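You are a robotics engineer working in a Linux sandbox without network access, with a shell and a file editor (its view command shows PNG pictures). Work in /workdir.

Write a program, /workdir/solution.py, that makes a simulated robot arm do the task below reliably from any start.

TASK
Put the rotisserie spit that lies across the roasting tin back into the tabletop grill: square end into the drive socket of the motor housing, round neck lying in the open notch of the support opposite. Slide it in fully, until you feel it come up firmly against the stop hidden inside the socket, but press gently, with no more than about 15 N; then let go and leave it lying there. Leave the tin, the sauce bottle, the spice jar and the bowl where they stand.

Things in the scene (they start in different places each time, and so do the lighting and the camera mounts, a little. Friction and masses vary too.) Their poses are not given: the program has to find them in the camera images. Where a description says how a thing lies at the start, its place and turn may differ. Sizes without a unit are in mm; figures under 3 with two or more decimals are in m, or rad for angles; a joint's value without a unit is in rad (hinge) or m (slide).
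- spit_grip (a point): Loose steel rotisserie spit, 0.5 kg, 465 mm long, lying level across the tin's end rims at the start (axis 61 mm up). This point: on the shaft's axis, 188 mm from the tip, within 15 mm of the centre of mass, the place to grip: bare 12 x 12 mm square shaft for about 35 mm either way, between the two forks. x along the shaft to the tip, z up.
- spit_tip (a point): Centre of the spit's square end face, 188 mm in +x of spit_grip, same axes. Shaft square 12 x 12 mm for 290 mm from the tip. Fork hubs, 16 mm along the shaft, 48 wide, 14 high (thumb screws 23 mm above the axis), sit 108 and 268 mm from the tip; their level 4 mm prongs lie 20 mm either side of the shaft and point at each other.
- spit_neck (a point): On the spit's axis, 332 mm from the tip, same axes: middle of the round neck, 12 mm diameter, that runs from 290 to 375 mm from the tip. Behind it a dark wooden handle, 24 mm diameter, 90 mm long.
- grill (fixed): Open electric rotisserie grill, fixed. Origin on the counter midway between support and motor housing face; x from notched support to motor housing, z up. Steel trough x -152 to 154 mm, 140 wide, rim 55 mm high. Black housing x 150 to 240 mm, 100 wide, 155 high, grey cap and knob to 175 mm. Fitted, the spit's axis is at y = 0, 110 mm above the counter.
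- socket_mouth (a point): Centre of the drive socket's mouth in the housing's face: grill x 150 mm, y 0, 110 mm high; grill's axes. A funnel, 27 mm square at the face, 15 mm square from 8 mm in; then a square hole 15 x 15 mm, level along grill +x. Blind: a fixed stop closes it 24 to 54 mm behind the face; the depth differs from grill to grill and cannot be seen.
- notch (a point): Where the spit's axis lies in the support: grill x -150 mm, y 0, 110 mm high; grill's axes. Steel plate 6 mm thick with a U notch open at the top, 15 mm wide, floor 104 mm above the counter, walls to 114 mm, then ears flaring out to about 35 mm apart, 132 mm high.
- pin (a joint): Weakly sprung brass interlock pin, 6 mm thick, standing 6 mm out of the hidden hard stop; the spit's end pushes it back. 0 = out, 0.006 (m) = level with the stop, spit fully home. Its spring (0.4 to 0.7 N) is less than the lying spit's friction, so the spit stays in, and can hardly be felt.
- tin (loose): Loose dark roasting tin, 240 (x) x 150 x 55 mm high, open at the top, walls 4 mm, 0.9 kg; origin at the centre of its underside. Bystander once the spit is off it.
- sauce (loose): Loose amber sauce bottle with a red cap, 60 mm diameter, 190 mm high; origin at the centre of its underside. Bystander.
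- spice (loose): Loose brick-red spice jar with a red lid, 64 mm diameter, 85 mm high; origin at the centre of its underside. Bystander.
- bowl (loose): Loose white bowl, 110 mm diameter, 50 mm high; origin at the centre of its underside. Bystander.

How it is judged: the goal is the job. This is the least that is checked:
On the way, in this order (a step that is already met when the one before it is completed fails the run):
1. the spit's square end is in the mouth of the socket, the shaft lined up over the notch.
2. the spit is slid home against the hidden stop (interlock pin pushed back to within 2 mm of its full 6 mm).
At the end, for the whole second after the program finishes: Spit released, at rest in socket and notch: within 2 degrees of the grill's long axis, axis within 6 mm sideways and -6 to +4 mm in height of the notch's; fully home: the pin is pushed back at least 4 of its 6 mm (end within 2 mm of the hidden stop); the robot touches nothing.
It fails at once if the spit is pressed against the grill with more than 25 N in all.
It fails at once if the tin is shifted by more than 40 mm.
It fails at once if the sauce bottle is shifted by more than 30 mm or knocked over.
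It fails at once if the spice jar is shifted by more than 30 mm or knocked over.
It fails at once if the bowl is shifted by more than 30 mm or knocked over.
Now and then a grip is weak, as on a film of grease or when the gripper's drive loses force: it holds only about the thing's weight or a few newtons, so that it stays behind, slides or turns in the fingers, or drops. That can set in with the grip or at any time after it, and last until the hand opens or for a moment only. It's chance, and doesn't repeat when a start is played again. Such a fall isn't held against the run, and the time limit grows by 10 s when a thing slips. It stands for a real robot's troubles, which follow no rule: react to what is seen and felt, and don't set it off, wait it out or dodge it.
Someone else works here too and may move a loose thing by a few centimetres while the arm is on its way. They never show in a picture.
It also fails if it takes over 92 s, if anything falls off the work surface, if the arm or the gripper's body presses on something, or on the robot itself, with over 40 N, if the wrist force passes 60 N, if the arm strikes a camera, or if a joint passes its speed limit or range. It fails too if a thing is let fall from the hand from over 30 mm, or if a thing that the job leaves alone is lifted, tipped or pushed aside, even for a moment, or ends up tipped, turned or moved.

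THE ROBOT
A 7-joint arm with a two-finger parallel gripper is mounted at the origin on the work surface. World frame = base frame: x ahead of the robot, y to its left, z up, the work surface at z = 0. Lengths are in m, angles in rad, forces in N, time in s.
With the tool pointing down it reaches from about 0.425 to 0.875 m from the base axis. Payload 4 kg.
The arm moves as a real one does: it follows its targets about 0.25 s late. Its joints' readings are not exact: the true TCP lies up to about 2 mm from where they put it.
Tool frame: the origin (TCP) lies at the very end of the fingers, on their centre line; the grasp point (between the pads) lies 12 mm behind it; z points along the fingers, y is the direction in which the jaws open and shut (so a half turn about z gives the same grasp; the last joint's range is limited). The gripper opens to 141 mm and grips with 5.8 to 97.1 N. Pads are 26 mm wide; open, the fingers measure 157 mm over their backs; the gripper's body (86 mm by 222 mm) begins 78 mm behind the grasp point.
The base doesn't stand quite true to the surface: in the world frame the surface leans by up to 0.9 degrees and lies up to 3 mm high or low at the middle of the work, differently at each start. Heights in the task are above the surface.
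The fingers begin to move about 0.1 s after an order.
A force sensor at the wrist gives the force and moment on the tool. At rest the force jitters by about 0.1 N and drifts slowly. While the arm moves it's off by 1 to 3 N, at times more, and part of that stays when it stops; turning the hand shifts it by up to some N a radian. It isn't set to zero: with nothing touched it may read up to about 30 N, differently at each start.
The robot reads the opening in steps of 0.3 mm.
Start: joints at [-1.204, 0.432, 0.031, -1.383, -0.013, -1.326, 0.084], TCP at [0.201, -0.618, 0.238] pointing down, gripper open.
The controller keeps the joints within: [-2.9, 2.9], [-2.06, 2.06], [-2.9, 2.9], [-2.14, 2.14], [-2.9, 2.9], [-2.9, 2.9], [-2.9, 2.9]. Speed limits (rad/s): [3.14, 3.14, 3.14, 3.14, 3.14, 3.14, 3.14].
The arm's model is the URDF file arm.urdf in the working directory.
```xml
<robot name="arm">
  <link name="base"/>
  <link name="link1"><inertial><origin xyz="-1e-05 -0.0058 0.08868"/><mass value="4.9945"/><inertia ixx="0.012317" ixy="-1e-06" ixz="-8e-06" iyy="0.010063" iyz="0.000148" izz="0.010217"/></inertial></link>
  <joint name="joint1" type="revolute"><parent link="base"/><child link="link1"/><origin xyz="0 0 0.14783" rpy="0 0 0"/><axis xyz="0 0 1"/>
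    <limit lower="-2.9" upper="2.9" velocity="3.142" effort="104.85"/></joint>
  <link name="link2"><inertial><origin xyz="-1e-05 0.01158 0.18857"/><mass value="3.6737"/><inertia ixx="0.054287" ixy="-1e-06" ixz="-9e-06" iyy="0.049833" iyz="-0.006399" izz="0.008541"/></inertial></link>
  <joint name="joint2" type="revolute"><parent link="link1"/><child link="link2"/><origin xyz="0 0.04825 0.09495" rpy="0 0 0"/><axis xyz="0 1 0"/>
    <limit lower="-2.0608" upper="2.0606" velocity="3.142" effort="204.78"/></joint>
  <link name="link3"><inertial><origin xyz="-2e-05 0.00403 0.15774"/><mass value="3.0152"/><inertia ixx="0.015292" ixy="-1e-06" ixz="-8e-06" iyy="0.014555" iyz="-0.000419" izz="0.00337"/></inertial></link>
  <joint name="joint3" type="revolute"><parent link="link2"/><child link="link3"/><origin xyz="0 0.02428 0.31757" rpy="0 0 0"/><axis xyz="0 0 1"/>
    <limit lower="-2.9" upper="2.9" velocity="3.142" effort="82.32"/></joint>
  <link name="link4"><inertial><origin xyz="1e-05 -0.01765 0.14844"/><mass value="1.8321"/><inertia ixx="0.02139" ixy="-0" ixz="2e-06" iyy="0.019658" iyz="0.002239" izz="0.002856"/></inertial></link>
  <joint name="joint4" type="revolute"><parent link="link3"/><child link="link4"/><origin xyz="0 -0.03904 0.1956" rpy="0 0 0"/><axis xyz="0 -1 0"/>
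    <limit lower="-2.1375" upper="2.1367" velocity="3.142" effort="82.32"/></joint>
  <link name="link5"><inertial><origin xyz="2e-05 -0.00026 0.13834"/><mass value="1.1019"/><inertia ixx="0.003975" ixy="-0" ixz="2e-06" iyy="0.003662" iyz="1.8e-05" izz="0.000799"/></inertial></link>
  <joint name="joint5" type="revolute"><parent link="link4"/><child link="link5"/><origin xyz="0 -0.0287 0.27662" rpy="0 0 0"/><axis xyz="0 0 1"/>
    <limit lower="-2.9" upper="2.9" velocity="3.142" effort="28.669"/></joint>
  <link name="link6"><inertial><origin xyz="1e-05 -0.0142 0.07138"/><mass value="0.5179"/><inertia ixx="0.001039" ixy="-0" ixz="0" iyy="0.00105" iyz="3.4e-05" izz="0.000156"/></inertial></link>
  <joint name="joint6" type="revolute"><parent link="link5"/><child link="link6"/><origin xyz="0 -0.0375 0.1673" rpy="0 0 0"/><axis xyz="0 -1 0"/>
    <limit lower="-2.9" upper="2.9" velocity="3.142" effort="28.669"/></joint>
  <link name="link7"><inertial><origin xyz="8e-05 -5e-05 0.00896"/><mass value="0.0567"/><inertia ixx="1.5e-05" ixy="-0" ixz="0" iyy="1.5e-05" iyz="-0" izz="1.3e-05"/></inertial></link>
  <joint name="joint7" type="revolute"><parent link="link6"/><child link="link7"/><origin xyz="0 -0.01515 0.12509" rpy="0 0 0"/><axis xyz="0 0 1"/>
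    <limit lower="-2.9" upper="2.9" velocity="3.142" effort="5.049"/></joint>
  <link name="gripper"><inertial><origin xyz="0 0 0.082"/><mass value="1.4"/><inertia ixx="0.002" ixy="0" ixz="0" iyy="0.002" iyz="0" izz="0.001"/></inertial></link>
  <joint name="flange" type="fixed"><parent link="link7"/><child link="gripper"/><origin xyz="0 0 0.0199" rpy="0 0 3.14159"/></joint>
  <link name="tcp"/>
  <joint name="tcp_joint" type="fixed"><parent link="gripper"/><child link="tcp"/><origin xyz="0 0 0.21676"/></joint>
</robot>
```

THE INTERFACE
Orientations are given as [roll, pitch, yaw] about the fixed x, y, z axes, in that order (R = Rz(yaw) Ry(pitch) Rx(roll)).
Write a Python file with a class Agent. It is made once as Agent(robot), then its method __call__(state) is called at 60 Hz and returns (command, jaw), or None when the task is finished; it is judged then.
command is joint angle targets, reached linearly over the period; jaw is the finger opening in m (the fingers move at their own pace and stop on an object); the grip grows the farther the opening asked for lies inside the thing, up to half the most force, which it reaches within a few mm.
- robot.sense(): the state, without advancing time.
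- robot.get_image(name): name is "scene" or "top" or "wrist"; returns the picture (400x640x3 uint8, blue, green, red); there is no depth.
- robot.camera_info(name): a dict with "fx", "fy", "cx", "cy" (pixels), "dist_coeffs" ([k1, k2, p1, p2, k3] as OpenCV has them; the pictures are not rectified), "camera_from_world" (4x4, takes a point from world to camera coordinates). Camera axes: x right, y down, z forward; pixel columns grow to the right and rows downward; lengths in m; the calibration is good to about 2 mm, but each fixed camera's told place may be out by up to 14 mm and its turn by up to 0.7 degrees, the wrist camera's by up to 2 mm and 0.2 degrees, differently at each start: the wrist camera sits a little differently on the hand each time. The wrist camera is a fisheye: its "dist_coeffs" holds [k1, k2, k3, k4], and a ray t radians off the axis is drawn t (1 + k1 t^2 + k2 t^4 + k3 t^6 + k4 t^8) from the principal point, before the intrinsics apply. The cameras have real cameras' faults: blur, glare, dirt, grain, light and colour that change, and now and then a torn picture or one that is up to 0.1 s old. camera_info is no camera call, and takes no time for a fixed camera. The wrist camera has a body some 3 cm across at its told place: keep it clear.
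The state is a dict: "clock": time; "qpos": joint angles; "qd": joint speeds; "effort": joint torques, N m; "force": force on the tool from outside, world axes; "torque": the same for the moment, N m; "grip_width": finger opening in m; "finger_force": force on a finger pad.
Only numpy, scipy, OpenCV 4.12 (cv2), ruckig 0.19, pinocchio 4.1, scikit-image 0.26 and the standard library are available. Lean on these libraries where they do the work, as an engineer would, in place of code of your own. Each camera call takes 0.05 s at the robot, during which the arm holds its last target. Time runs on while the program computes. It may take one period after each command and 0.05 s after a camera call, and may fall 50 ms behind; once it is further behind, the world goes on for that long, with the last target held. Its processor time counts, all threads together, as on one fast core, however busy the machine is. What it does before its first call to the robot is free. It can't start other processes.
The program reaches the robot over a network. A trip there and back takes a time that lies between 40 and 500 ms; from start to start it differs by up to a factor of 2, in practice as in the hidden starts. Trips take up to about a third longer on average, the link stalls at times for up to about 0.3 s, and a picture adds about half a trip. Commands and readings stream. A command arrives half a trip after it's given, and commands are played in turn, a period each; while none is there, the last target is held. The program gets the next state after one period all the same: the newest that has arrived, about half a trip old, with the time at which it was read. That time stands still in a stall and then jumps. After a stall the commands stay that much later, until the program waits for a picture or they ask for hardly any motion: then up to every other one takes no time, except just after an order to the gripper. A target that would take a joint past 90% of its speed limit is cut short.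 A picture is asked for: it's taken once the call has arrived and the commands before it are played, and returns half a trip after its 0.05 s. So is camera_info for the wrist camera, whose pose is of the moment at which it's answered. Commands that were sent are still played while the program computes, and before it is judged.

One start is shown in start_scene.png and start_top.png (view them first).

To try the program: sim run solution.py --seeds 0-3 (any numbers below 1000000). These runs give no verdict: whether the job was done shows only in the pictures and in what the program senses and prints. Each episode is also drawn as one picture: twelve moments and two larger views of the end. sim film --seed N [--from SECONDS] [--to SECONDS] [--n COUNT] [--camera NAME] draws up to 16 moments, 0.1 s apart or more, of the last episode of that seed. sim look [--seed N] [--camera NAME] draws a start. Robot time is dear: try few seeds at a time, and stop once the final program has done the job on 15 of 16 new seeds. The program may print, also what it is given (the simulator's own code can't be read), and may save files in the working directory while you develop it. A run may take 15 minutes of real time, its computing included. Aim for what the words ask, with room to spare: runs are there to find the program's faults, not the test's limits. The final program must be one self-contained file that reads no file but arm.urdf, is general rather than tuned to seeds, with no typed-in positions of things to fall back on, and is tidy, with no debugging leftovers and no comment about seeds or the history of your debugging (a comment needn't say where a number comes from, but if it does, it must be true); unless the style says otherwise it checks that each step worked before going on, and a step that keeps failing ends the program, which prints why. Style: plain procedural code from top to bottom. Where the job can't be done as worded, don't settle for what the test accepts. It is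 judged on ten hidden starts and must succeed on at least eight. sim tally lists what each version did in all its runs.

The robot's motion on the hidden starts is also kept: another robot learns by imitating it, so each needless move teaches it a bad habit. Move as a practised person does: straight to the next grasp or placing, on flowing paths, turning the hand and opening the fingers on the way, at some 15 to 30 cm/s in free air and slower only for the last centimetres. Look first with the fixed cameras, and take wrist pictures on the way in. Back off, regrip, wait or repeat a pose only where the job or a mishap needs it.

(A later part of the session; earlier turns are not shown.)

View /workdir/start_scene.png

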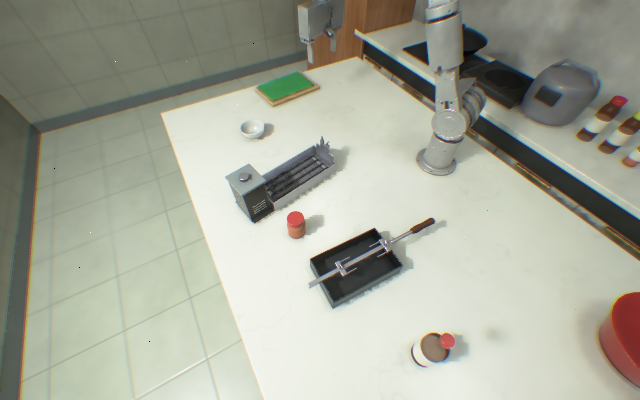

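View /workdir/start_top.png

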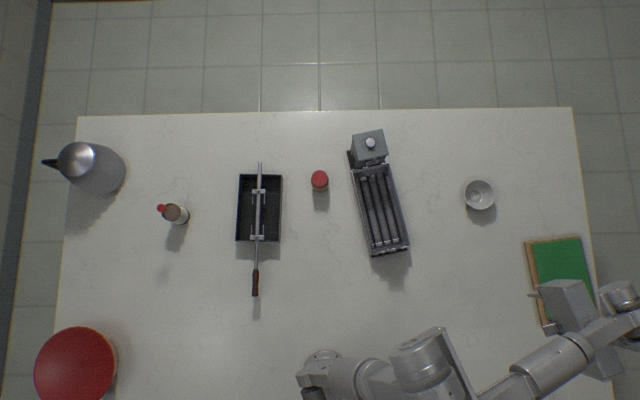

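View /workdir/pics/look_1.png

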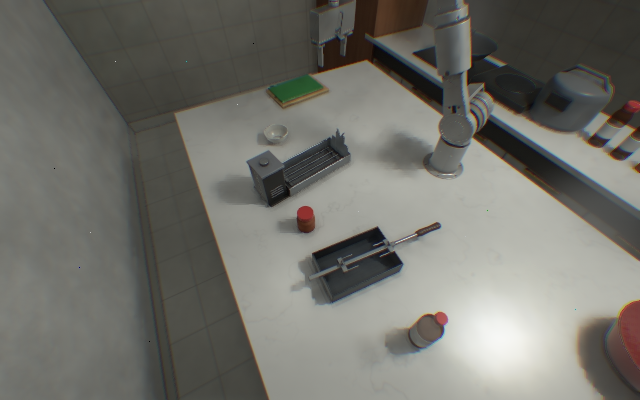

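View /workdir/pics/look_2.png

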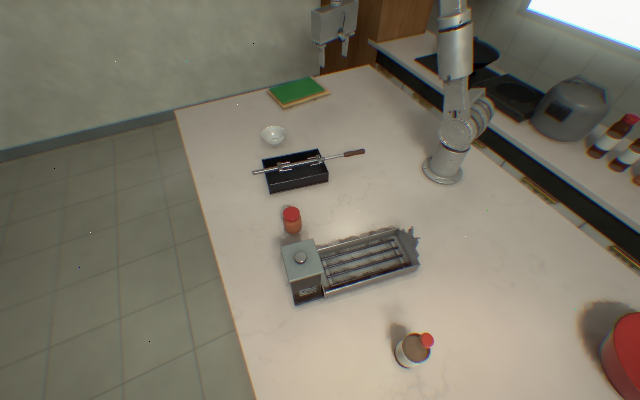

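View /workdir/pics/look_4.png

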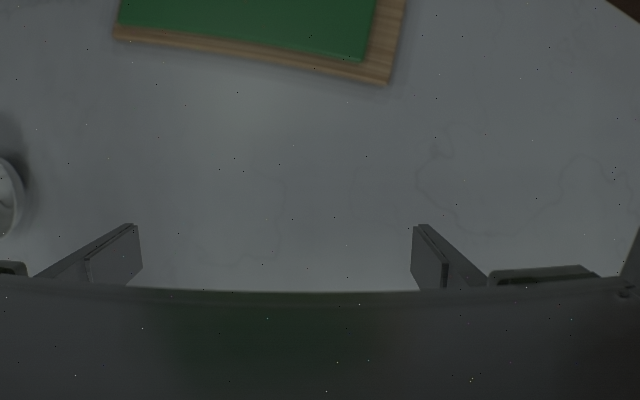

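```bash
cd /workdir; mkdir -p dev data; cat > dev/probe0.py <<'E'
import numpy as np, pickle, time
class Agent:
    def __init__(s, robot):
        s.r=robot; s.n=0
        st=robot.sense(); print(st)
        for c in ['scene','top','wrist']:
            print(c, robot.camera_info(c), robot.sense()['clock'])
            robot.get_image(c); print(robot.sense()['clock'])
        print([a for a in dir(robot)])
    def __call__(s, st):
        s.n+=1
        if s.n%5==0: print(s.n, st['clock'], st['force'])
        if s.n>30: return None
        return st['qpos'], 0.141
E
sim run dev/probe0.py --seeds 0
for s in $(seq 0 15); do p=$(sim look --seed $s --camera top | awk '{print $2}'); mv $p data/top_$s.png;  p=$(sim look --seed $s --camera scene | awk '{print $2}'); mv $p data/scene_$s.png; done
python -c "
import cv2,numpy as np
im=[cv2.imread(f'data/top_{s}.png')[70:350,110:540] for s in range(16)]
cv2.imwrite('m.png',np.vstack([np.hstack(im[i*4:i*4+4]) for i in range(4)]))"
```

View /workdir/m.png

```text
seed 0: ran (3.04 s)
  peaks (forces smoothed over 0.04 s; joint_speed as a share of its limit): {'wrist_N': 0.25, 'joint_speed': 0.0}
  printed:
    {'clock': 0.0, 'qpos': array([-1.20083881,  0.43736608,  0.03416503, -1.38343807, -0.01314112,
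           -1.32584176,  0.08576444]), 'qd': array([-0.00397335, -0.00056174, -0.00085795,  0.00046816, -0.00120297,
            0.00095084,  0.00016261]), 'effort': array([-3.80129808e-01, -3.35394055e+01, -1.82822093e+00,  1.88733631e+01,
           -1.70455256e+00, -8.38895696e-02,  1.32114388e-02]), 'force': array([ 2.16467151,  4.11547323, -6.89054523]), 'torque': array([ 0.13511736, -0.009501  ,  0.0349886 ]), 'finger_force': 0.0, 'grip_width': 0.14056}
    scene {'fx': 273.29629629629625, 'fy': 273.29629629629625, 'cx': 319.5, 'cy': 199.5, 'dist_coeffs': array([-0.0058,  0.0002,  0.    ,  0.    ,  0.    ]), 'camera_from_world': array([[-0.85805181,  0.5132986 ,  0.01648116,  0.48297507],
           [ 0.39728692,  0.68377395, -0.61205906, -0.14684178],
           [-0.32543845, -0.51863064, -0.7906403 ,  1.18247131],
           [ 0.        ,  0.        ,  0.        ,  1.        ]])} 0.0
    0.2167
    top {'fx': 391.46, 'fy': 391.02, 'cx': 321.97, 'cy': 201.88, 'dist_coeffs': array([-0.05175,  0.06278,  0.00049,  0.00097, -0.02126]), 'camera_from_world': array([[ 0.00518266, -0.9999558 , -0.00784473, -0.02478345],
           [-0.9823312 , -0.00362338, -0.18711568,  0.57259102],
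           [ 0.18707898,  0.00867588, -0.98230656,  1.30185978],
           [ 0.        ,  0.        ,  0.        ,  1.        ]])} 0.2167
    0.5667
    wrist {'fx': 419.3, 'fy': 419.0, 'cx': 319.5, 'cy': 199.5, 'dist_coeffs': array([-0.012,  0.   ,  0.   ,  0.   ]), 'camera_from_world': array([[-0.94952132, -0.31369463, -0.00222111, -0.02050573],
           [-0.30640473,  0.92589074,  0.22100335,  0.60564688],
           [-0.06727106,  0.21052795, -0.97527052,  0.57934011],
           [ 0.        ,  0.        ,  0.        ,  1.        ]])} 0.775
    1.075
    ['PlanningError', '__class__', '__delattr__', '__dict__', '__dir__', '__doc__', '__eq__', '__format__', '__ge__', '__getattribute__', '__getstate__', '__gt__', '__hash__', '__init__', '__init_subclass__', '__le__', '__lt__', '__module__', '__ne__', '__new__', '__reduce__', '__reduce_ex__', '__repr__', '__setattr__', '__sizeof__', '__str__', '__subclasshook__', '__weakref__', 'camera_info', 'get_image', 'sense']
    5 1.125 [ 2.30202465  4.08473544 -6.95714385]
    10 1.2167 [ 2.3584241   4.17303368 -6.95568705]
    15 1.3 [ 2.41459546  4.03159473 -6.91846543]
    20 1.3917 [ 2.12728507  4.04566904 -6.91585705]
    25 1.4667 [ 2.34157378  4.22091505 -6.84026632]
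    30 1.55 [ 2.43765495  4.03100525 -6.955384  ]
seed 0 drawn, picture: /workdir/pics/film_1_0.png
1 run
```

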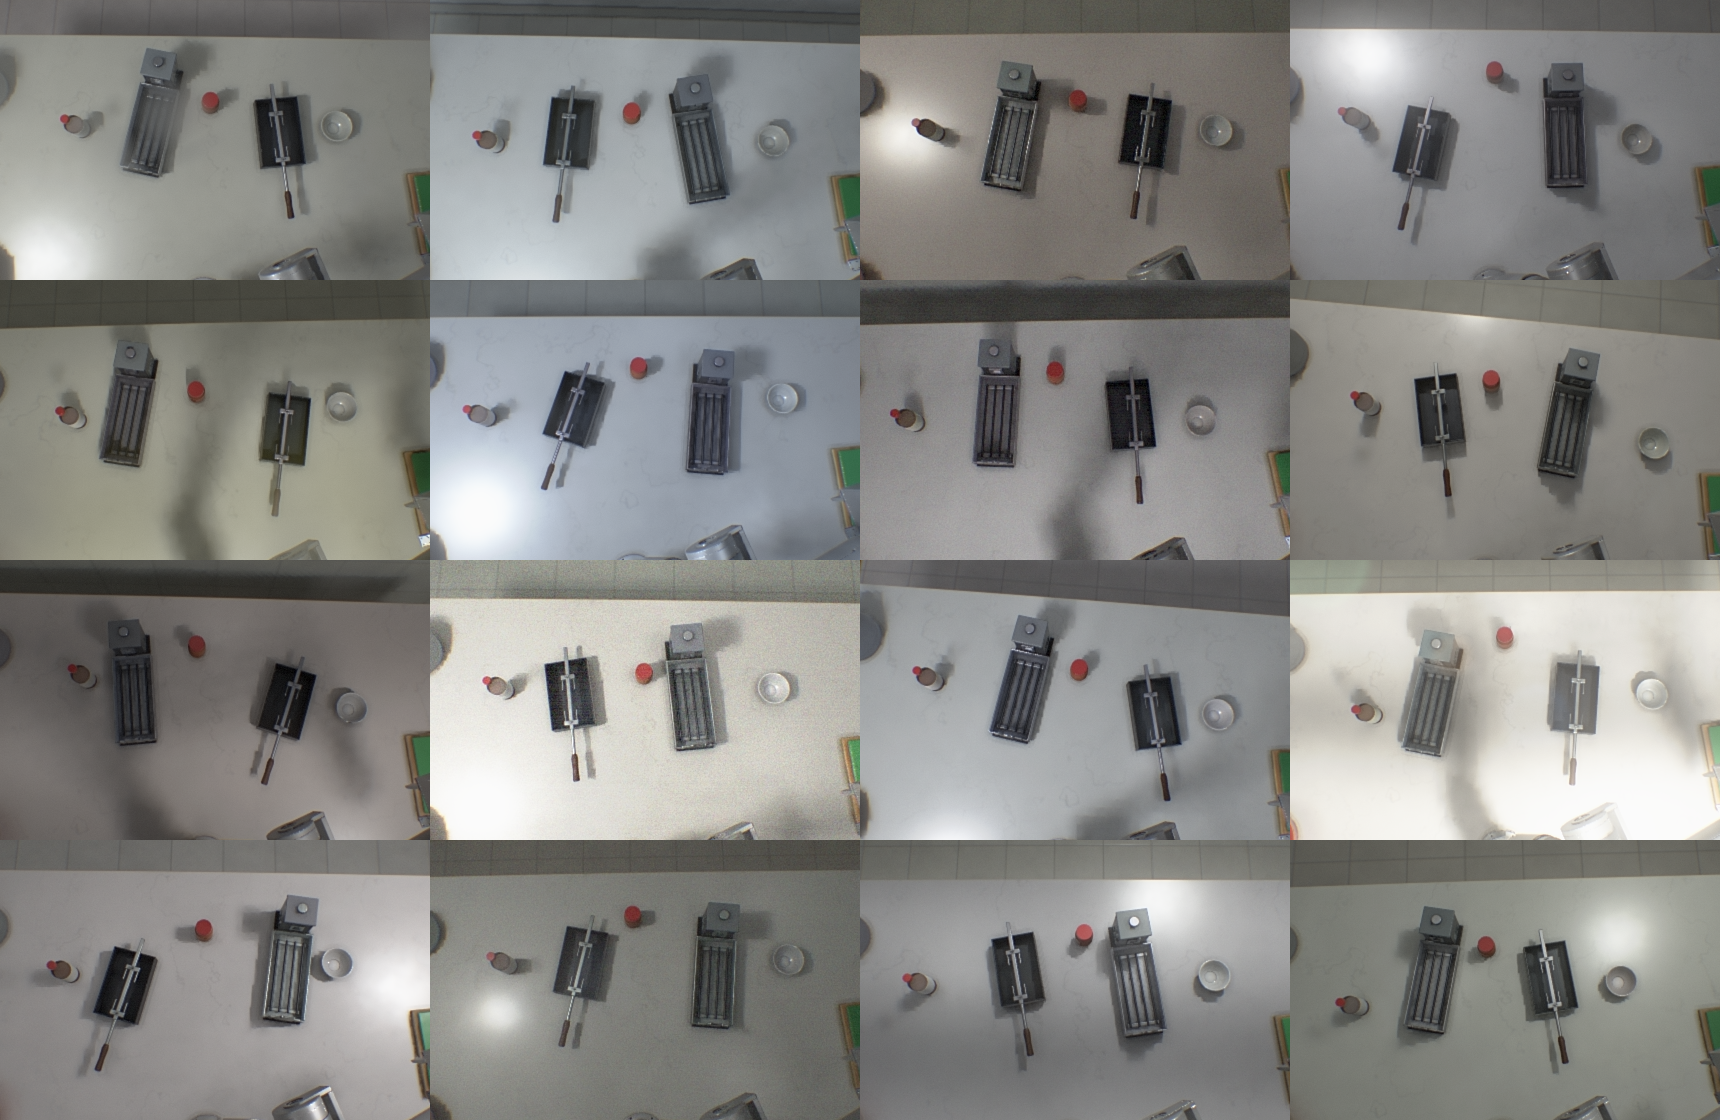

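```bash
cd /workdir; cat > dev/kin.py <<'E'
import numpy as np, pinocchio as pin, cv2
from scipy.spatial.transform import Rotation as Rot
np.set_printoptions(precision=4,suppress=True,linewidth=150)
M=pin.buildModelFromUrdf('arm.urdf'); D=M.createData(); TCP=M.getFrameId('tcp')
def fk(q):
    pin.framesForwardKinematics(M,D,np.asarray(q,float)); return D.oMf[TCP].homogeneous.copy()
def ik(T,q,it=30):
    q=np.array(q,float)
    for i in range(it):
        A=fk(q); e=np.r_[T[:3,3]-A[:3,3],pin.log3(T[:3,:3]@A[:3,:3].T)]
        J=pin.computeFrameJacobian(M,D,q,TCP,pin.LOCAL_WORLD_ALIGNED)
        J[:,2]=0
        dq=J.T@np.linalg.solve(J@J.T+1e-6*np.eye(6),e); q+=dq*min(1,.3/(abs(dq).max()+1e-12))
        if abs(e).max()<1e-6:break
    return q
E
cat > dev/t1.py <<'E'
import sys; sys.path.insert(0,'dev')
from kin import *
q=np.array([-1.20083881,0.43736608,0.03416503,-1.38343807,-0.01314112,-1.32584176,0.08576444])
C=np.array([[-0.94952132,-0.31369463,-0.00222111,-0.02050573],[-0.30640473,0.92589074,0.22100335,0.60564688],[-0.06727106,0.21052795,-0.97527052,0.57934011],[0,0,0,1]])
T=fk(q);print(T); print(np.linalg.inv(T)@np.linalg.inv(C))
Ct=np.array([[0.00518266,-0.9999558,-0.00784473,-0.02478345],[-0.9823312,-0.00362338,-0.18711568,0.57259102],[0.18707898,0.00867588,-0.98230656,1.30185978],[0,0,0,1]])
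W=np.linalg.inv(Ct);print(W)
def bp(u,v,z):
    d=W[:3,:3]@[(u-322)/391.4,(v-202)/391,1];return W[:3,3]+d*(z-W[2,3])/d[2]
print(bp(110+280,70+135,.061),bp(110+291,70+219,.061),bp(110+160,70+62,.175),bp(110+140,70+175,.055))
for tilt in [0,15,25,35]:
  for x in [.45,.5,.55,.65,.75]:
    T=np.eye(4);T[:3,:3]=Rot.from_euler('y',-tilt,degrees=True).as_matrix()@np.diag([-1,1,-1]);T[:3,3]=x,.15,.05
    print(tilt,x,ik(T,[0,.5,0,-1.4,0,-1.3,0],100))
E
python dev/t1.py; python -c "
import cv2
a=cv2.imread('/workdir/start_scene.png')[120:320,200:450];b=cv2.imread('/workdir/start_top.png')[110:310,200:450]
import numpy as np
cv2.imwrite('/workdir/m.png',cv2.resize(np.hstack([a,b]),None,fx=3.5,fy=3.5,interpolation=cv2.INTER_CUBIC))"
```

View /workdir/m.png

```text
[[ 0.313  -0.9497 -0.0003  0.2047]
 [-0.9497 -0.313   0.0051 -0.6171]
 [-0.0049 -0.0013 -1.      0.2351]
 [ 0.      0.      0.      1.    ]]
[[ 0.0007 -0.9764 -0.2162  0.0676]
 [ 1.      0.0009 -0.0007  0.0219]
 [ 0.0009 -0.2162  0.9764 -0.1964]
 [ 0.      0.      0.      1.    ]]
[[ 0.0052 -0.9823  0.1871  0.3191]
 [-1.     -0.0036  0.0087 -0.034 ]
 [-0.0078 -0.1871 -0.9823  1.3858]
 [ 0.      0.      0.      1.    ]]
[ 0.5617 -0.256   0.061 ] [ 0.2797 -0.2846  0.061 ] [0.7818 0.1476 0.175 ] [0.4228 0.2214 0.055 ]
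0 0.45 [ 0.4228  0.3214  0.     -2.0477 -0.     -0.7725 -2.7188]
0 0.5 [ 0.3833  0.3942  0.     -1.9335 -0.     -0.8139 -2.7583]
0 0.55 [ 0.3503  0.4674  0.     -1.8127 -0.     -0.8614 -2.7913]
0 0.65 [ 0.2986  0.6191  0.     -1.547   0.     -0.9755 -2.843 ]
0 0.75 [ 0.26    0.7875  0.     -1.2333 -0.     -1.1207 -2.8816]
15 0.45 [ 0.516   0.2061  0.     -2.2926 -0.3098 -0.4322 -2.3575]
15 0.5 [ 0.4601  0.2786  0.     -2.1836 -0.2632 -0.4575 -2.4579]
15 0.55 [ 0.4146  0.35    0.     -2.0694 -0.2225 -0.492  -2.5427]
15 0.65 [ 0.3453  0.493   0.     -1.8247 -0.1599 -0.5828 -2.6733]
15 0.75 [ 0.2953  0.6427  0.     -1.5514 -0.1172 -0.6999 -2.766 ]
25 0.45 [ 0.5183  0.1648  0.     -2.495  -1.146  -0.2319 -1.5287]
25 0.5 [ 0.4692  0.2349  0.     -2.3903 -1.0111 -0.2274 -1.7116]
25 0.55 [ 0.4327  0.3038  0.     -2.2753 -0.8401 -0.2403 -1.9196]
25 0.65 [ 0.3713  0.4401  0.     -2.024  -0.5308 -0.3078 -2.2922]
25 0.75 [ 0.3191  0.5798  0.     -1.7541 -0.3376 -0.4118 -2.5394]
35 0.45 [ 0.4145  0.1753  0.     -2.6074 -2.2937 -0.3132 -0.4772]
35 0.5 [ 0.3495  0.237   0.     -2.5111 -2.3228 -0.2723 -0.5099]
35 0.55 [ 0.3058  0.2982  0.     -2.4126 -2.3019 -0.2341 -0.5729]
35 0.65 [ 0.2612  0.4203  0.     -2.211  -2.0837 -0.1708 -0.836 ]
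35 0.75 [ 0.2689  0.5466  0.     -1.9886 -1.4888 -0.1535 -1.4317]
```

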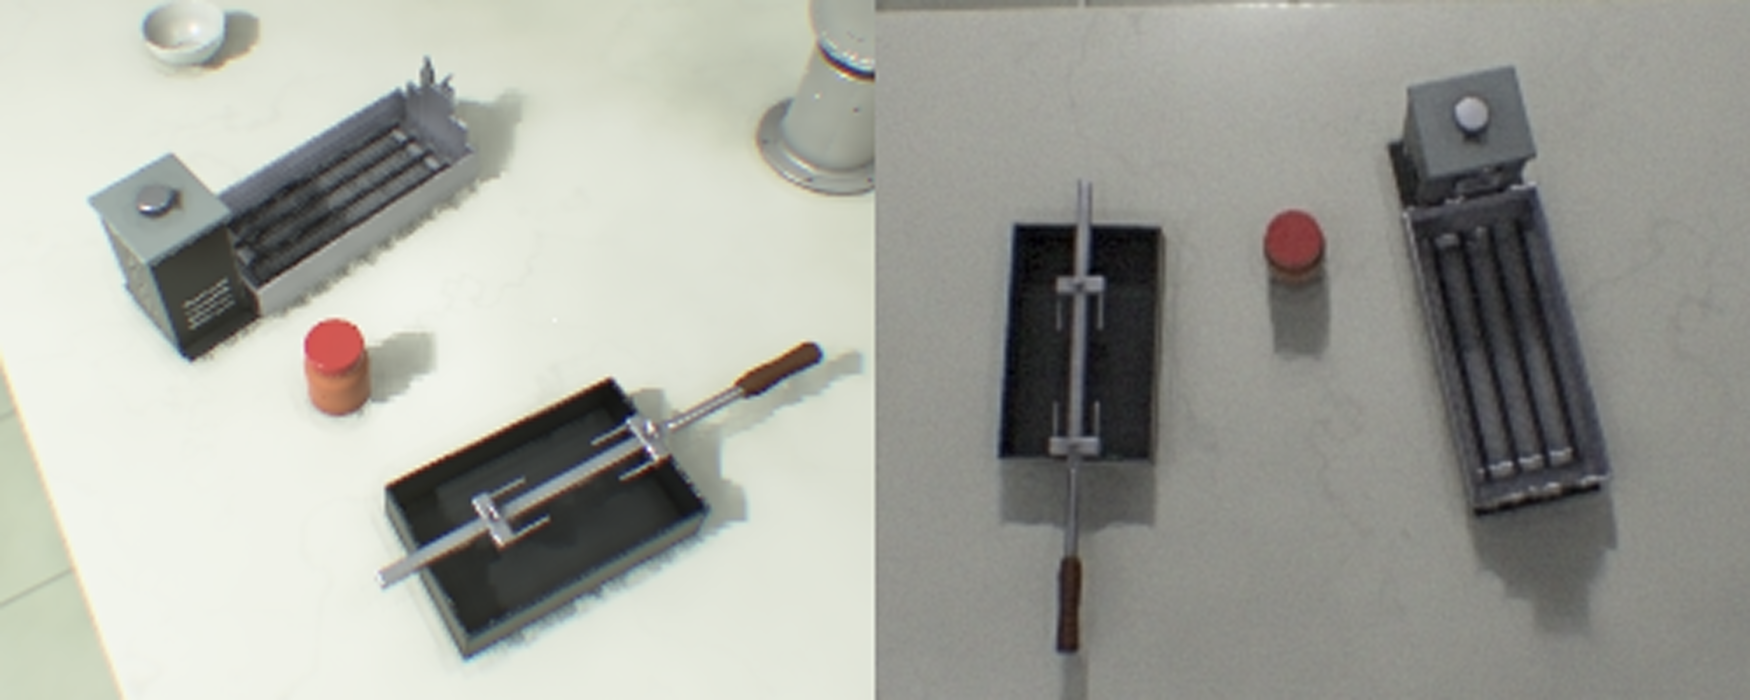

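```bash
cd /workdir; cat > dev/probe1.py <<'E'
import numpy as np, pinocchio as pin, cv2, pickle
from scipy.spatial.transform import Rotation as Rot
E
sed -n '3,$p' dev/kin.py >> dev/probe1.py
cat >> dev/probe1.py <<'E'
def pose(p):
    T=np.eye(4);T[:3,:3]=Rot.from_euler('xyz',p[3:]).as_matrix()@np.diag([1,-1,-1]);T[:3,3]=p[:3];return T
class Agent:
    def __init__(s, robot):
        s.r=robot; s.g=s.run(); s.log=[]; s.pics=[]
    def __call__(s, st):
        s.st=st; c=next(s.g,None); s.log.append((st,c))
        if c is None: pickle.dump((s.pics,s.log),open('/workdir/data/p1.pkl','wb'))
        return c
    def pic(s,c):
        im=s.r.get_image(c); i=s.r.camera_info(c); s.pics.append((c,im,i,s.r.sense()['qpos']))
    def run(s):
        q=s.st['qpos'];T=fk(q);p=np.r_[T[:3,3],Rot.from_matrix(T[:3,:3]@np.diag([1,-1,-1])).as_euler('xyz')]
        s.pic('top');s.pic('scene');s.pic('wrist')
        g=lambda x,y,z,r=0,pi=0,ya=0: [.591+x*.98+y*.2,.187-x*.2+y*.98,z,r,pi,-.2+ya]
        for w in [[.58,-.25,.29,.3,0,.1],[.56,-.256,.24,0,0,.1],[.56,-.256,.12,0,0,.1],[.56,-.25,.25,0,0,.1],g(-.048,0,.25),g(-.048,0,.17),g(.0,0,.26,0,-.3),g(-.17,0,.22),g(0,.1,.26,-.4,0,0),g(.12,0,.26)]:
            w=np.array(w);n=int(60*(0.8+np.linalg.norm((w-p)[:3])/.25))
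            for k in range(1,n+1):
                t=k/n;q=ik(pose(p+(w-p)*t**3*(10-15*t+6*t*t)),q);yield q,.06
            p=w
            for k in range(30): yield q,.06
            s.pic('wrist')
E
sim run dev/probe1.py --seeds 0; cat > dev/t2.py <<'E'
import sys,pickle; sys.path.insert(0,'dev')
from kin import *
P,L=pickle.load(open('data/p1.pkl','rb'))
for c,im,i,q in P[2:]:
    X=np.linalg.inv(fk(q))@np.linalg.inv(i['camera_from_world']);print(X[:3,3]*1e3,Rot.from_matrix(X[:3,:3]).as_rotvec(degrees=True))
im=[p[1] for p in P if p[0]=='wrist'];im=im[1:4]+im[5:]
cv2.imwrite('m.png',np.vstack([np.hstack(im[i*3:i*3+3]) for i in range(3)]))
for k in range(0,330,6):
    st,c=L[k];print(k,st['clock'],fk(c[0])[:3,3],fk(st['qpos'])[:3,3],st['force'],st['torque'],st['grip_width'])
E
python dev/t2.py
```

View /workdir/m.png

```text
seed 0: ran (28.6 s)
  peaks (forces smoothed over 0.04 s; joint_speed as a share of its limit): {'wrist_N': 1.9, 'joint_speed': 0.28}
seed 0 drawn, picture: /workdir/pics/film_2_0.png
1 run
[  67.5212   21.9329 -196.2993] [-9.7648 -9.8527 89.5722]
[  67.5214   21.9296 -196.3035] [-9.7648 -9.8518 89.572 ]
[  67.5243   21.931  -196.3009] [-9.7645 -9.8523 89.5723]
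[  67.5176   21.9359 -196.3073] [-9.7648 -9.8519 89.5725]
[  67.5219   21.9324 -196.294 ] [-9.7655 -9.8531 89.5723]
[  67.523    21.9354 -196.2994] [-9.7648 -9.8525 89.5725]
[  67.5206   21.9329 -196.2972] [-9.765  -9.8525 89.5724]
[  67.5217   21.9357 -196.2996] [-9.7649 -9.8521 89.5723]
[  67.5199   21.9332 -196.2965] [-9.7651 -9.8531 89.5727]
[  67.5195   21.9325 -196.2974] [-9.765  -9.8523 89.5721]
[  67.5202   21.9336 -196.2989] [-9.7651 -9.8523 89.5724]
0 0.0 [ 0.2047 -0.6171  0.2351] [ 0.2047 -0.6171  0.2351] [ 2.1647  4.1155 -6.8905] [ 0.1351 -0.0095  0.035 ] 0.14056
6 1.1583 [ 0.2049 -0.6169  0.2351] [ 0.2047 -0.6172  0.2352] [ 2.3559  3.9382 -7.0226] [ 0.1374 -0.0343  0.0343] 0.14056
12 1.2583 [ 0.2061 -0.6158  0.2353] [ 0.2047 -0.6172  0.2352] [ 2.4689  4.1232 -6.922 ] [ 0.1437 -0.0385  0.0364] 0.14056
18 1.3667 [ 0.2088 -0.6131  0.2357] [ 0.2047 -0.6172  0.2352] [ 2.2068  4.4289 -6.8237] [ 0.1397 -0.0287  0.0373] 0.140058
24 1.4583 [ 0.2135 -0.6085  0.2364] [ 0.2047 -0.6172  0.2352] [ 2.2678  4.0455 -7.1848] [ 0.1477 -0.0223  0.0469] 0.130771
30 1.5583 [ 0.2206 -0.6015  0.2374] [ 0.205  -0.6171  0.2352] [ 2.1035  4.0798 -7.0309] [ 0.1383 -0.0285  0.0334] 0.11696599999999999
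36 1.65 [ 0.2302 -0.5921  0.2388] [ 0.2057 -0.6169  0.2352] [ 2.3226  4.459  -6.74  ] [ 0.135  -0.0276  0.0356] 0.104165
42 1.7417 [ 0.2424 -0.5802  0.2406] [ 0.2071 -0.6164  0.2352] [ 2.2115  4.1566 -6.9561] [ 0.1245 -0.0158  0.0396] 0.09111299999999999
48 1.85 [ 0.2571 -0.5659  0.2428] [ 0.2093 -0.6131  0.2356] [ 2.4695  3.9824 -7.2845] [ 0.107  -0.0122  0.0367] 0.075802
54 1.9667 [ 0.2741 -0.5492  0.2453] [ 0.2143 -0.606   0.2369] [ 1.1951  3.3403 -6.9951] [0.0924 0.1261 0.0414] 0.06224799999999999
60 2.0583 [ 0.2933 -0.5305  0.2481] [ 0.2251 -0.5973  0.2381] [ 1.8774  4.1974 -6.9273] [0.1124 0.0092 0.0378] 0.060239999999999995
66 2.1583 [ 0.3142 -0.5099  0.2511] [ 0.2368 -0.5863  0.2399] [ 0.7512  4.2706 -7.1923] [0.1034 0.0461 0.0394] 0.059988999999999994
72 2.2583 [ 0.3367 -0.488   0.2544] [ 0.2495 -0.5738  0.2419] [ 0.4246  4.1582 -6.3051] [0.0682 0.1699 0.0382] 0.059988999999999994
78 2.35 [ 0.3602 -0.465   0.2578] [ 0.2647 -0.5604  0.244 ] [ 0.4971  4.176  -7.0818] [0.0851 0.1198 0.0424] 0.059988999999999994
84 2.4583 [ 0.3842 -0.4415  0.2614] [ 0.2841 -0.5422  0.2469] [-0.2792  4.1532 -7.2114] [0.0536 0.1452 0.051 ] 0.059988999999999994
90 2.5667 [ 0.4085 -0.4178  0.2649] [ 0.3056 -0.5215  0.2501] [-0.7188  3.6897 -6.2641] [0.0257 0.1758 0.0491] 0.059988999999999994
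96 2.6667 [ 0.4324 -0.3944  0.2684] [ 0.3272 -0.5008  0.2532] [-1.3178  3.9957 -6.8627] [0.0049 0.2083 0.0638] 0.059988999999999994
102 2.7667 [ 0.4556 -0.3717  0.2718] [ 0.3498 -0.4788  0.2564] [-0.6108  4.7935 -7.1372] [-0.0779  0.1971  0.0592] 0.059988999999999994
108 2.8667 [ 0.4776 -0.3502  0.275 ] [ 0.3721 -0.4544  0.2581] [-2.6236  3.3694 -6.511 ] [-0.0539  0.2757  0.0728] 0.059988999999999994
114 2.9667 [ 0.498  -0.3302  0.278 ] [ 0.3953 -0.4307  0.2619] [-2.6295  3.781  -5.8837] [-0.1262  0.2533  0.0687] 0.059988999999999994
120 3.0667 [ 0.5165 -0.3121  0.2807] [ 0.4193 -0.4075  0.2674] [-3.6724  3.5198 -5.7063] [-0.1803  0.2507  0.0691] 0.059988999999999994
126 3.1667 [ 0.5328 -0.2962  0.2831] [ 0.4433 -0.3838  0.2713] [-4.6796  2.5291 -6.905 ] [-0.2126  0.2632  0.081 ] 0.059988999999999994
132 3.2583 [ 0.5466 -0.2827  0.2851] [ 0.465  -0.3619  0.2744] [-3.5684  2.7205 -6.0231] [-0.2499  0.2442  0.0837] 0.059988999999999994
138 3.3667 [ 0.5579 -0.2716  0.2868] [ 0.4874 -0.3396  0.2778] [-5.0972  0.7761 -6.1697] [-0.3283  0.2508  0.0955] 0.059988999999999994
144 3.4667 [ 0.5667 -0.263   0.2881] [ 0.5065 -0.3203  0.2807] [-5.1147  1.6679 -6.143 ] [-0.3189  0.2038  0.0957] 0.059988999999999994
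150 3.5667 [ 0.573  -0.2569  0.289 ] [ 0.5235 -0.3032  0.2832] [-5.1361  0.2279 -6.0925] [-0.3606  0.189   0.095 ] 0.059988999999999994
156 3.6667 [ 0.577  -0.2529  0.2896] [ 0.5383 -0.2882  0.2854] [-5.7801  1.0314 -6.2085] [-0.3606  0.1734  0.1064] 0.059988999999999994
162 3.7583 [ 0.5791 -0.2508  0.2899] [ 0.5497 -0.2774  0.2869] [-5.2608  0.558  -5.4769] [-0.4061  0.1498  0.1091] 0.059988999999999994
168 3.8667 [ 0.5799 -0.2501  0.29  ] [ 0.5604 -0.2678  0.2879] [-5.325   0.4974 -6.162 ] [-0.4332  0.1291  0.1148] 0.059988999999999994
174 3.95 [ 0.58 -0.25  0.29] [ 0.5668 -0.2622  0.2884] [-5.7979  0.5184 -6.1414] [-0.4538  0.1165  0.1027] 0.059988999999999994
180 4.0583 [ 0.58 -0.25  0.29] [ 0.5727 -0.2569  0.289 ] [-5.8185 -0.0269 -5.3951] [-0.468   0.1269  0.1215] 0.059988999999999994
186 4.1667 [ 0.58 -0.25  0.29] [ 0.5763 -0.2536  0.2894] [-6.1762 -0.5001 -5.8625] [-0.4746  0.1225  0.1186] 0.059988999999999994
192 4.2583 [ 0.58 -0.25  0.29] [ 0.578  -0.252   0.2897] [-5.8097 -0.4968 -5.7097] [-0.4851  0.1167  0.1153] 0.059988999999999994
198 4.3667 [ 0.58 -0.25  0.29] [ 0.579  -0.2511  0.2898] [-6.3361 -0.2033 -6.1136] [-0.5024  0.1238  0.1229] 0.059988999999999994
204 4.4667 [ 0.58 -0.25  0.29] [ 0.5795 -0.2506  0.2899] [-6.3641 -0.2329 -6.2386] [-0.4971  0.1224  0.1285] 0.059988999999999994
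210 5.0667 [ 0.5797 -0.2501  0.2894] [ 0.5801 -0.2499  0.29  ] [-6.4174 -0.47   -5.9577] [-0.5089  0.1357  0.1296] 0.059988999999999994
216 5.1583 [ 0.5786 -0.2504  0.2866] [ 0.5801 -0.2499  0.29  ] [-6.5537 -0.4456 -5.9842] [-0.5076  0.135   0.1157] 0.059988999999999994
222 5.2667 [ 0.5764 -0.2511  0.2811] [ 0.5801 -0.2499  0.29  ] [-6.233  -0.4791 -5.8527] [-0.5082  0.1398  0.1306] 0.059988999999999994
228 5.35 [ 0.5733 -0.252   0.2733] [ 0.5801 -0.2497  0.29  ] [-6.2887 -0.2988 -5.5569] [-0.5135  0.1387  0.1214] 0.059988999999999994
234 5.45 [ 0.5697 -0.2531  0.2642] [ 0.581 -0.25   0.289] [-6.069  -0.5712 -4.5968] [-0.4756  0.1031  0.1133] 0.059988999999999994
240 5.5667 [ 0.5661 -0.2542  0.2553] [ 0.5793 -0.2514  0.2841] [-6.1844 -0.6619 -5.5064] [-0.4558  0.1086  0.1097] 0.059988999999999994
246 5.6583 [ 0.5631 -0.2551  0.2478] [ 0.5765 -0.2537  0.28  ] [-5.7176 -0.1295 -5.5639] [-0.433   0.1248  0.1124] 0.059988999999999994
252 5.7667 [ 0.5611 -0.2557  0.2428] [ 0.573  -0.2559  0.2734] [-5.7677 -0.8356 -5.7669] [-0.3899  0.1463  0.114 ] 0.059988999999999994
258 5.8667 [ 0.5602 -0.256   0.2404] [ 0.5703 -0.2557  0.2658] [-5.9515 -0.8625 -5.9418] [-0.3125  0.1611  0.0845] 0.059988999999999994
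264 5.95 [ 0.56  -0.256  0.24 ] [ 0.5679 -0.2554  0.2592] [-5.5473 -0.4872 -6.0193] [-0.2539  0.1806  0.0789] 0.059988999999999994
270 6.0667 [ 0.56  -0.256  0.24 ] [ 0.5659 -0.253   0.251 ] [-5.3082  2.3139 -6.3638] [0.0561 0.0894 0.0625] 0.059988999999999994
276 6.1667 [ 0.56  -0.256  0.24 ] [ 0.5633 -0.2544  0.2458] [-6.9308 -0.6975 -6.527 ] [-0.1435  0.2067  0.0708] 0.059988999999999994
282 6.2667 [ 0.56  -0.256  0.24 ] [ 0.562  -0.2547  0.2426] [-6.6268 -0.504  -7.0627] [-0.0693  0.2093  0.0647] 0.059988999999999994
288 6.3583 [ 0.56  -0.256  0.24 ] [ 0.5611 -0.2553  0.2412] [-6.168  -0.1837 -6.9985] [-0.0466  0.2023  0.0645] 0.059988999999999994
294 6.4667 [ 0.56  -0.256  0.24 ] [ 0.5605 -0.2558  0.2405] [-6.407  -0.3015 -6.7168] [-0.0523  0.2108  0.0604] 0.059988999999999994
300 7.05 [ 0.56   -0.256   0.2395] [ 0.5599 -0.2561  0.24  ] [-6.1137 -0.3493 -6.753 ] [-0.0502  0.1997  0.0488] 0.059988999999999994
306 7.1583 [ 0.56   -0.256   0.2363] [ 0.5599 -0.2561  0.24  ] [-6.157  -0.1121 -6.7685] [-0.0405  0.2087  0.0579] 0.059988999999999994
312 7.2583 [ 0.56   -0.256   0.2292] [ 0.5599 -0.2561  0.24  ] [-6.3304 -0.2776 -6.8038] [-0.0416  0.2076  0.0617] 0.059988999999999994
318 7.3417 [ 0.56   -0.256   0.2178] [ 0.56   -0.2561  0.2399] [-6.0988 -0.3531 -6.8139] [-0.0465  0.201   0.049 ] 0.059988999999999994
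324 7.4417 [ 0.56  -0.256  0.203] [ 0.56   -0.2561  0.2394] [-6.3517 -0.1101 -6.7816] [-0.0546  0.2055  0.0741] 0.059988999999999994
```

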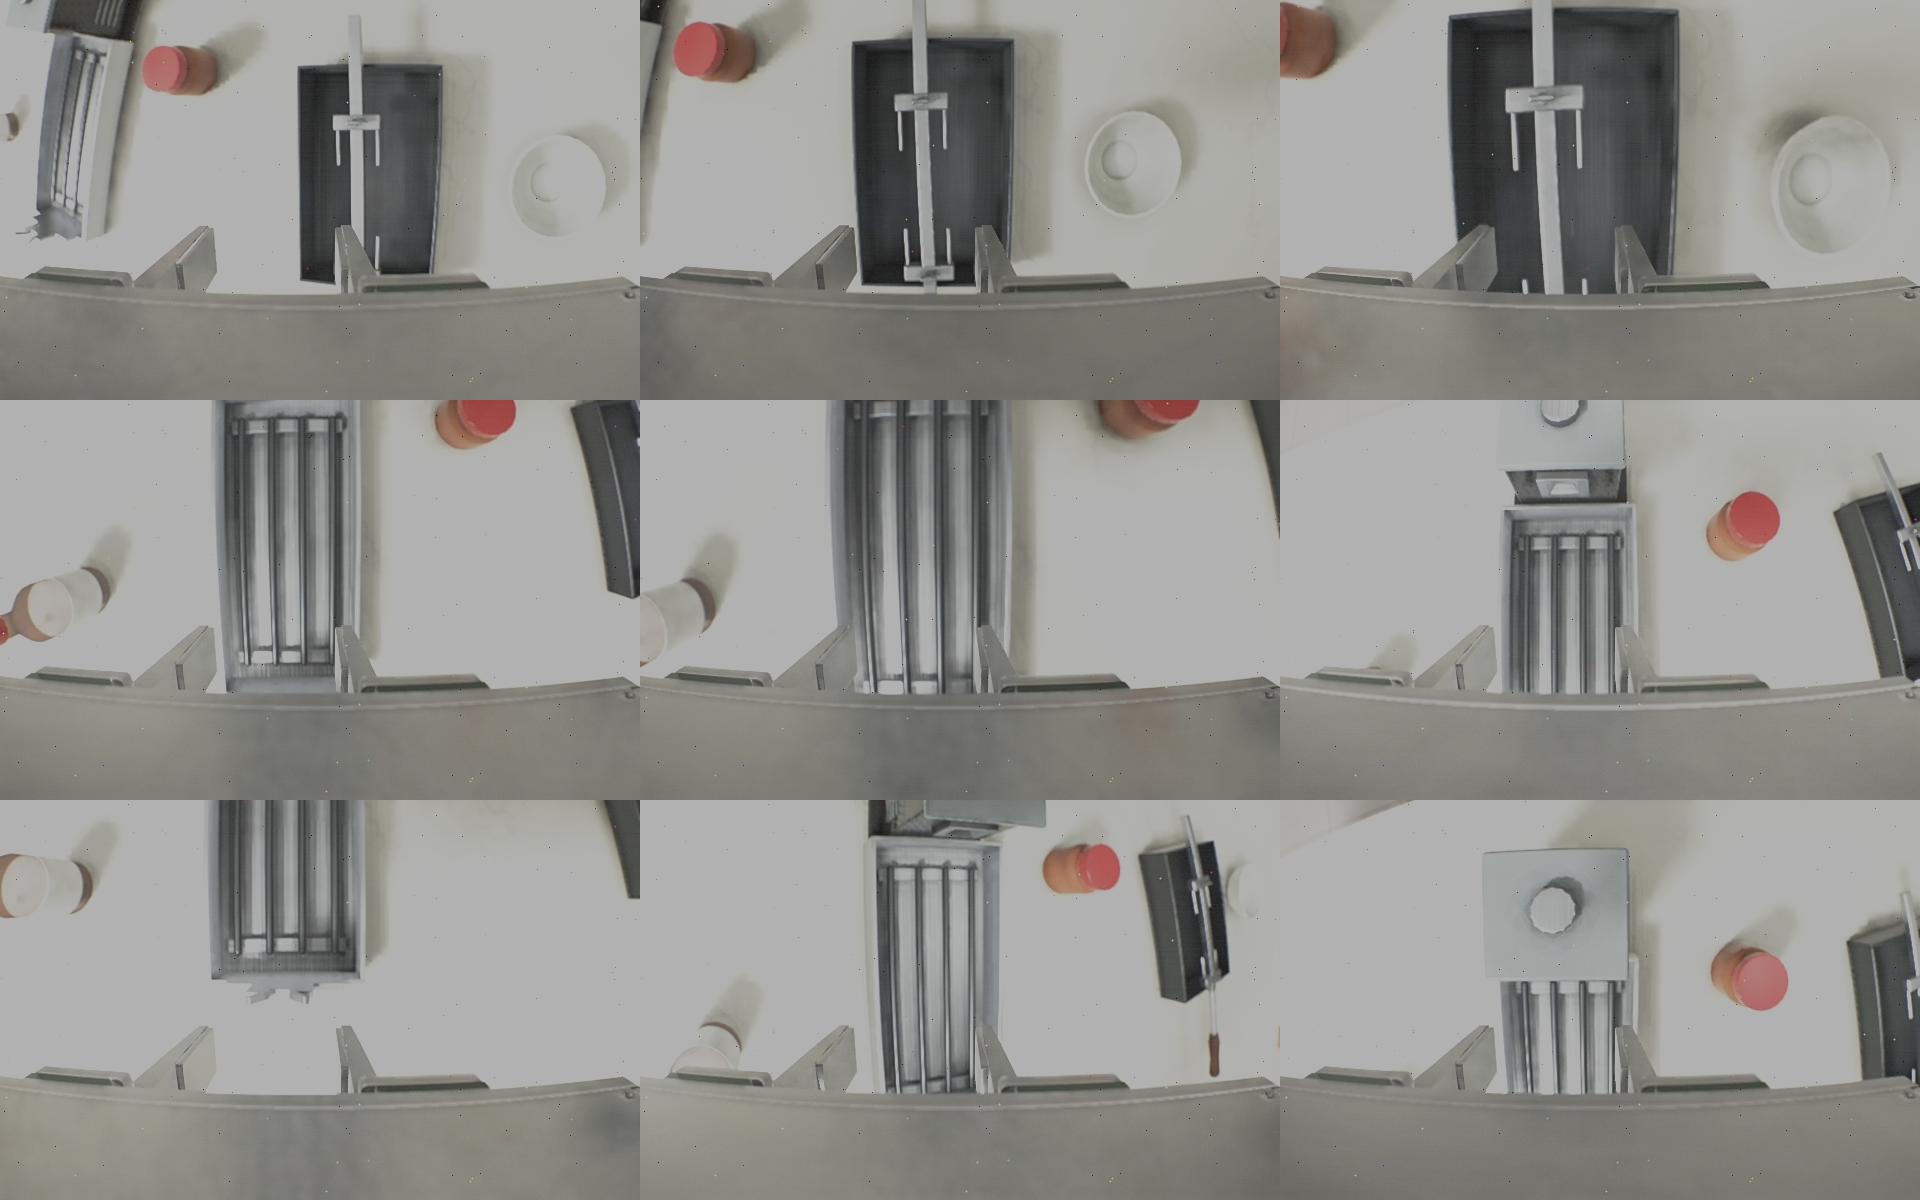

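```bash
cd /workdir; cat > dev/t3.py <<'E'
import sys,pickle; sys.path.insert(0,'dev')
from kin import *
P,L=pickle.load(open('data/p1.pkl','rb'))
im=[p[1] for p in P if p[0]=='wrist']
f=lambda a:cv2.resize(cv2.convertScaleAbs(a,alpha=1.4),None,fx=3,fy=3,interpolation=cv2.INTER_CUBIC)
cv2.imwrite('m.png',np.vstack([np.hstack([f(im[5][:300,190:390]),f(im[7][:300,190:390]),f(im[8][:300,190:390])]),np.hstack([f(im[9][:300,200:400]),f(im[1][:300,:200]),f(im[3][:300,180:380])])]))
E
python dev/t3.py
```

View /workdir/m.png

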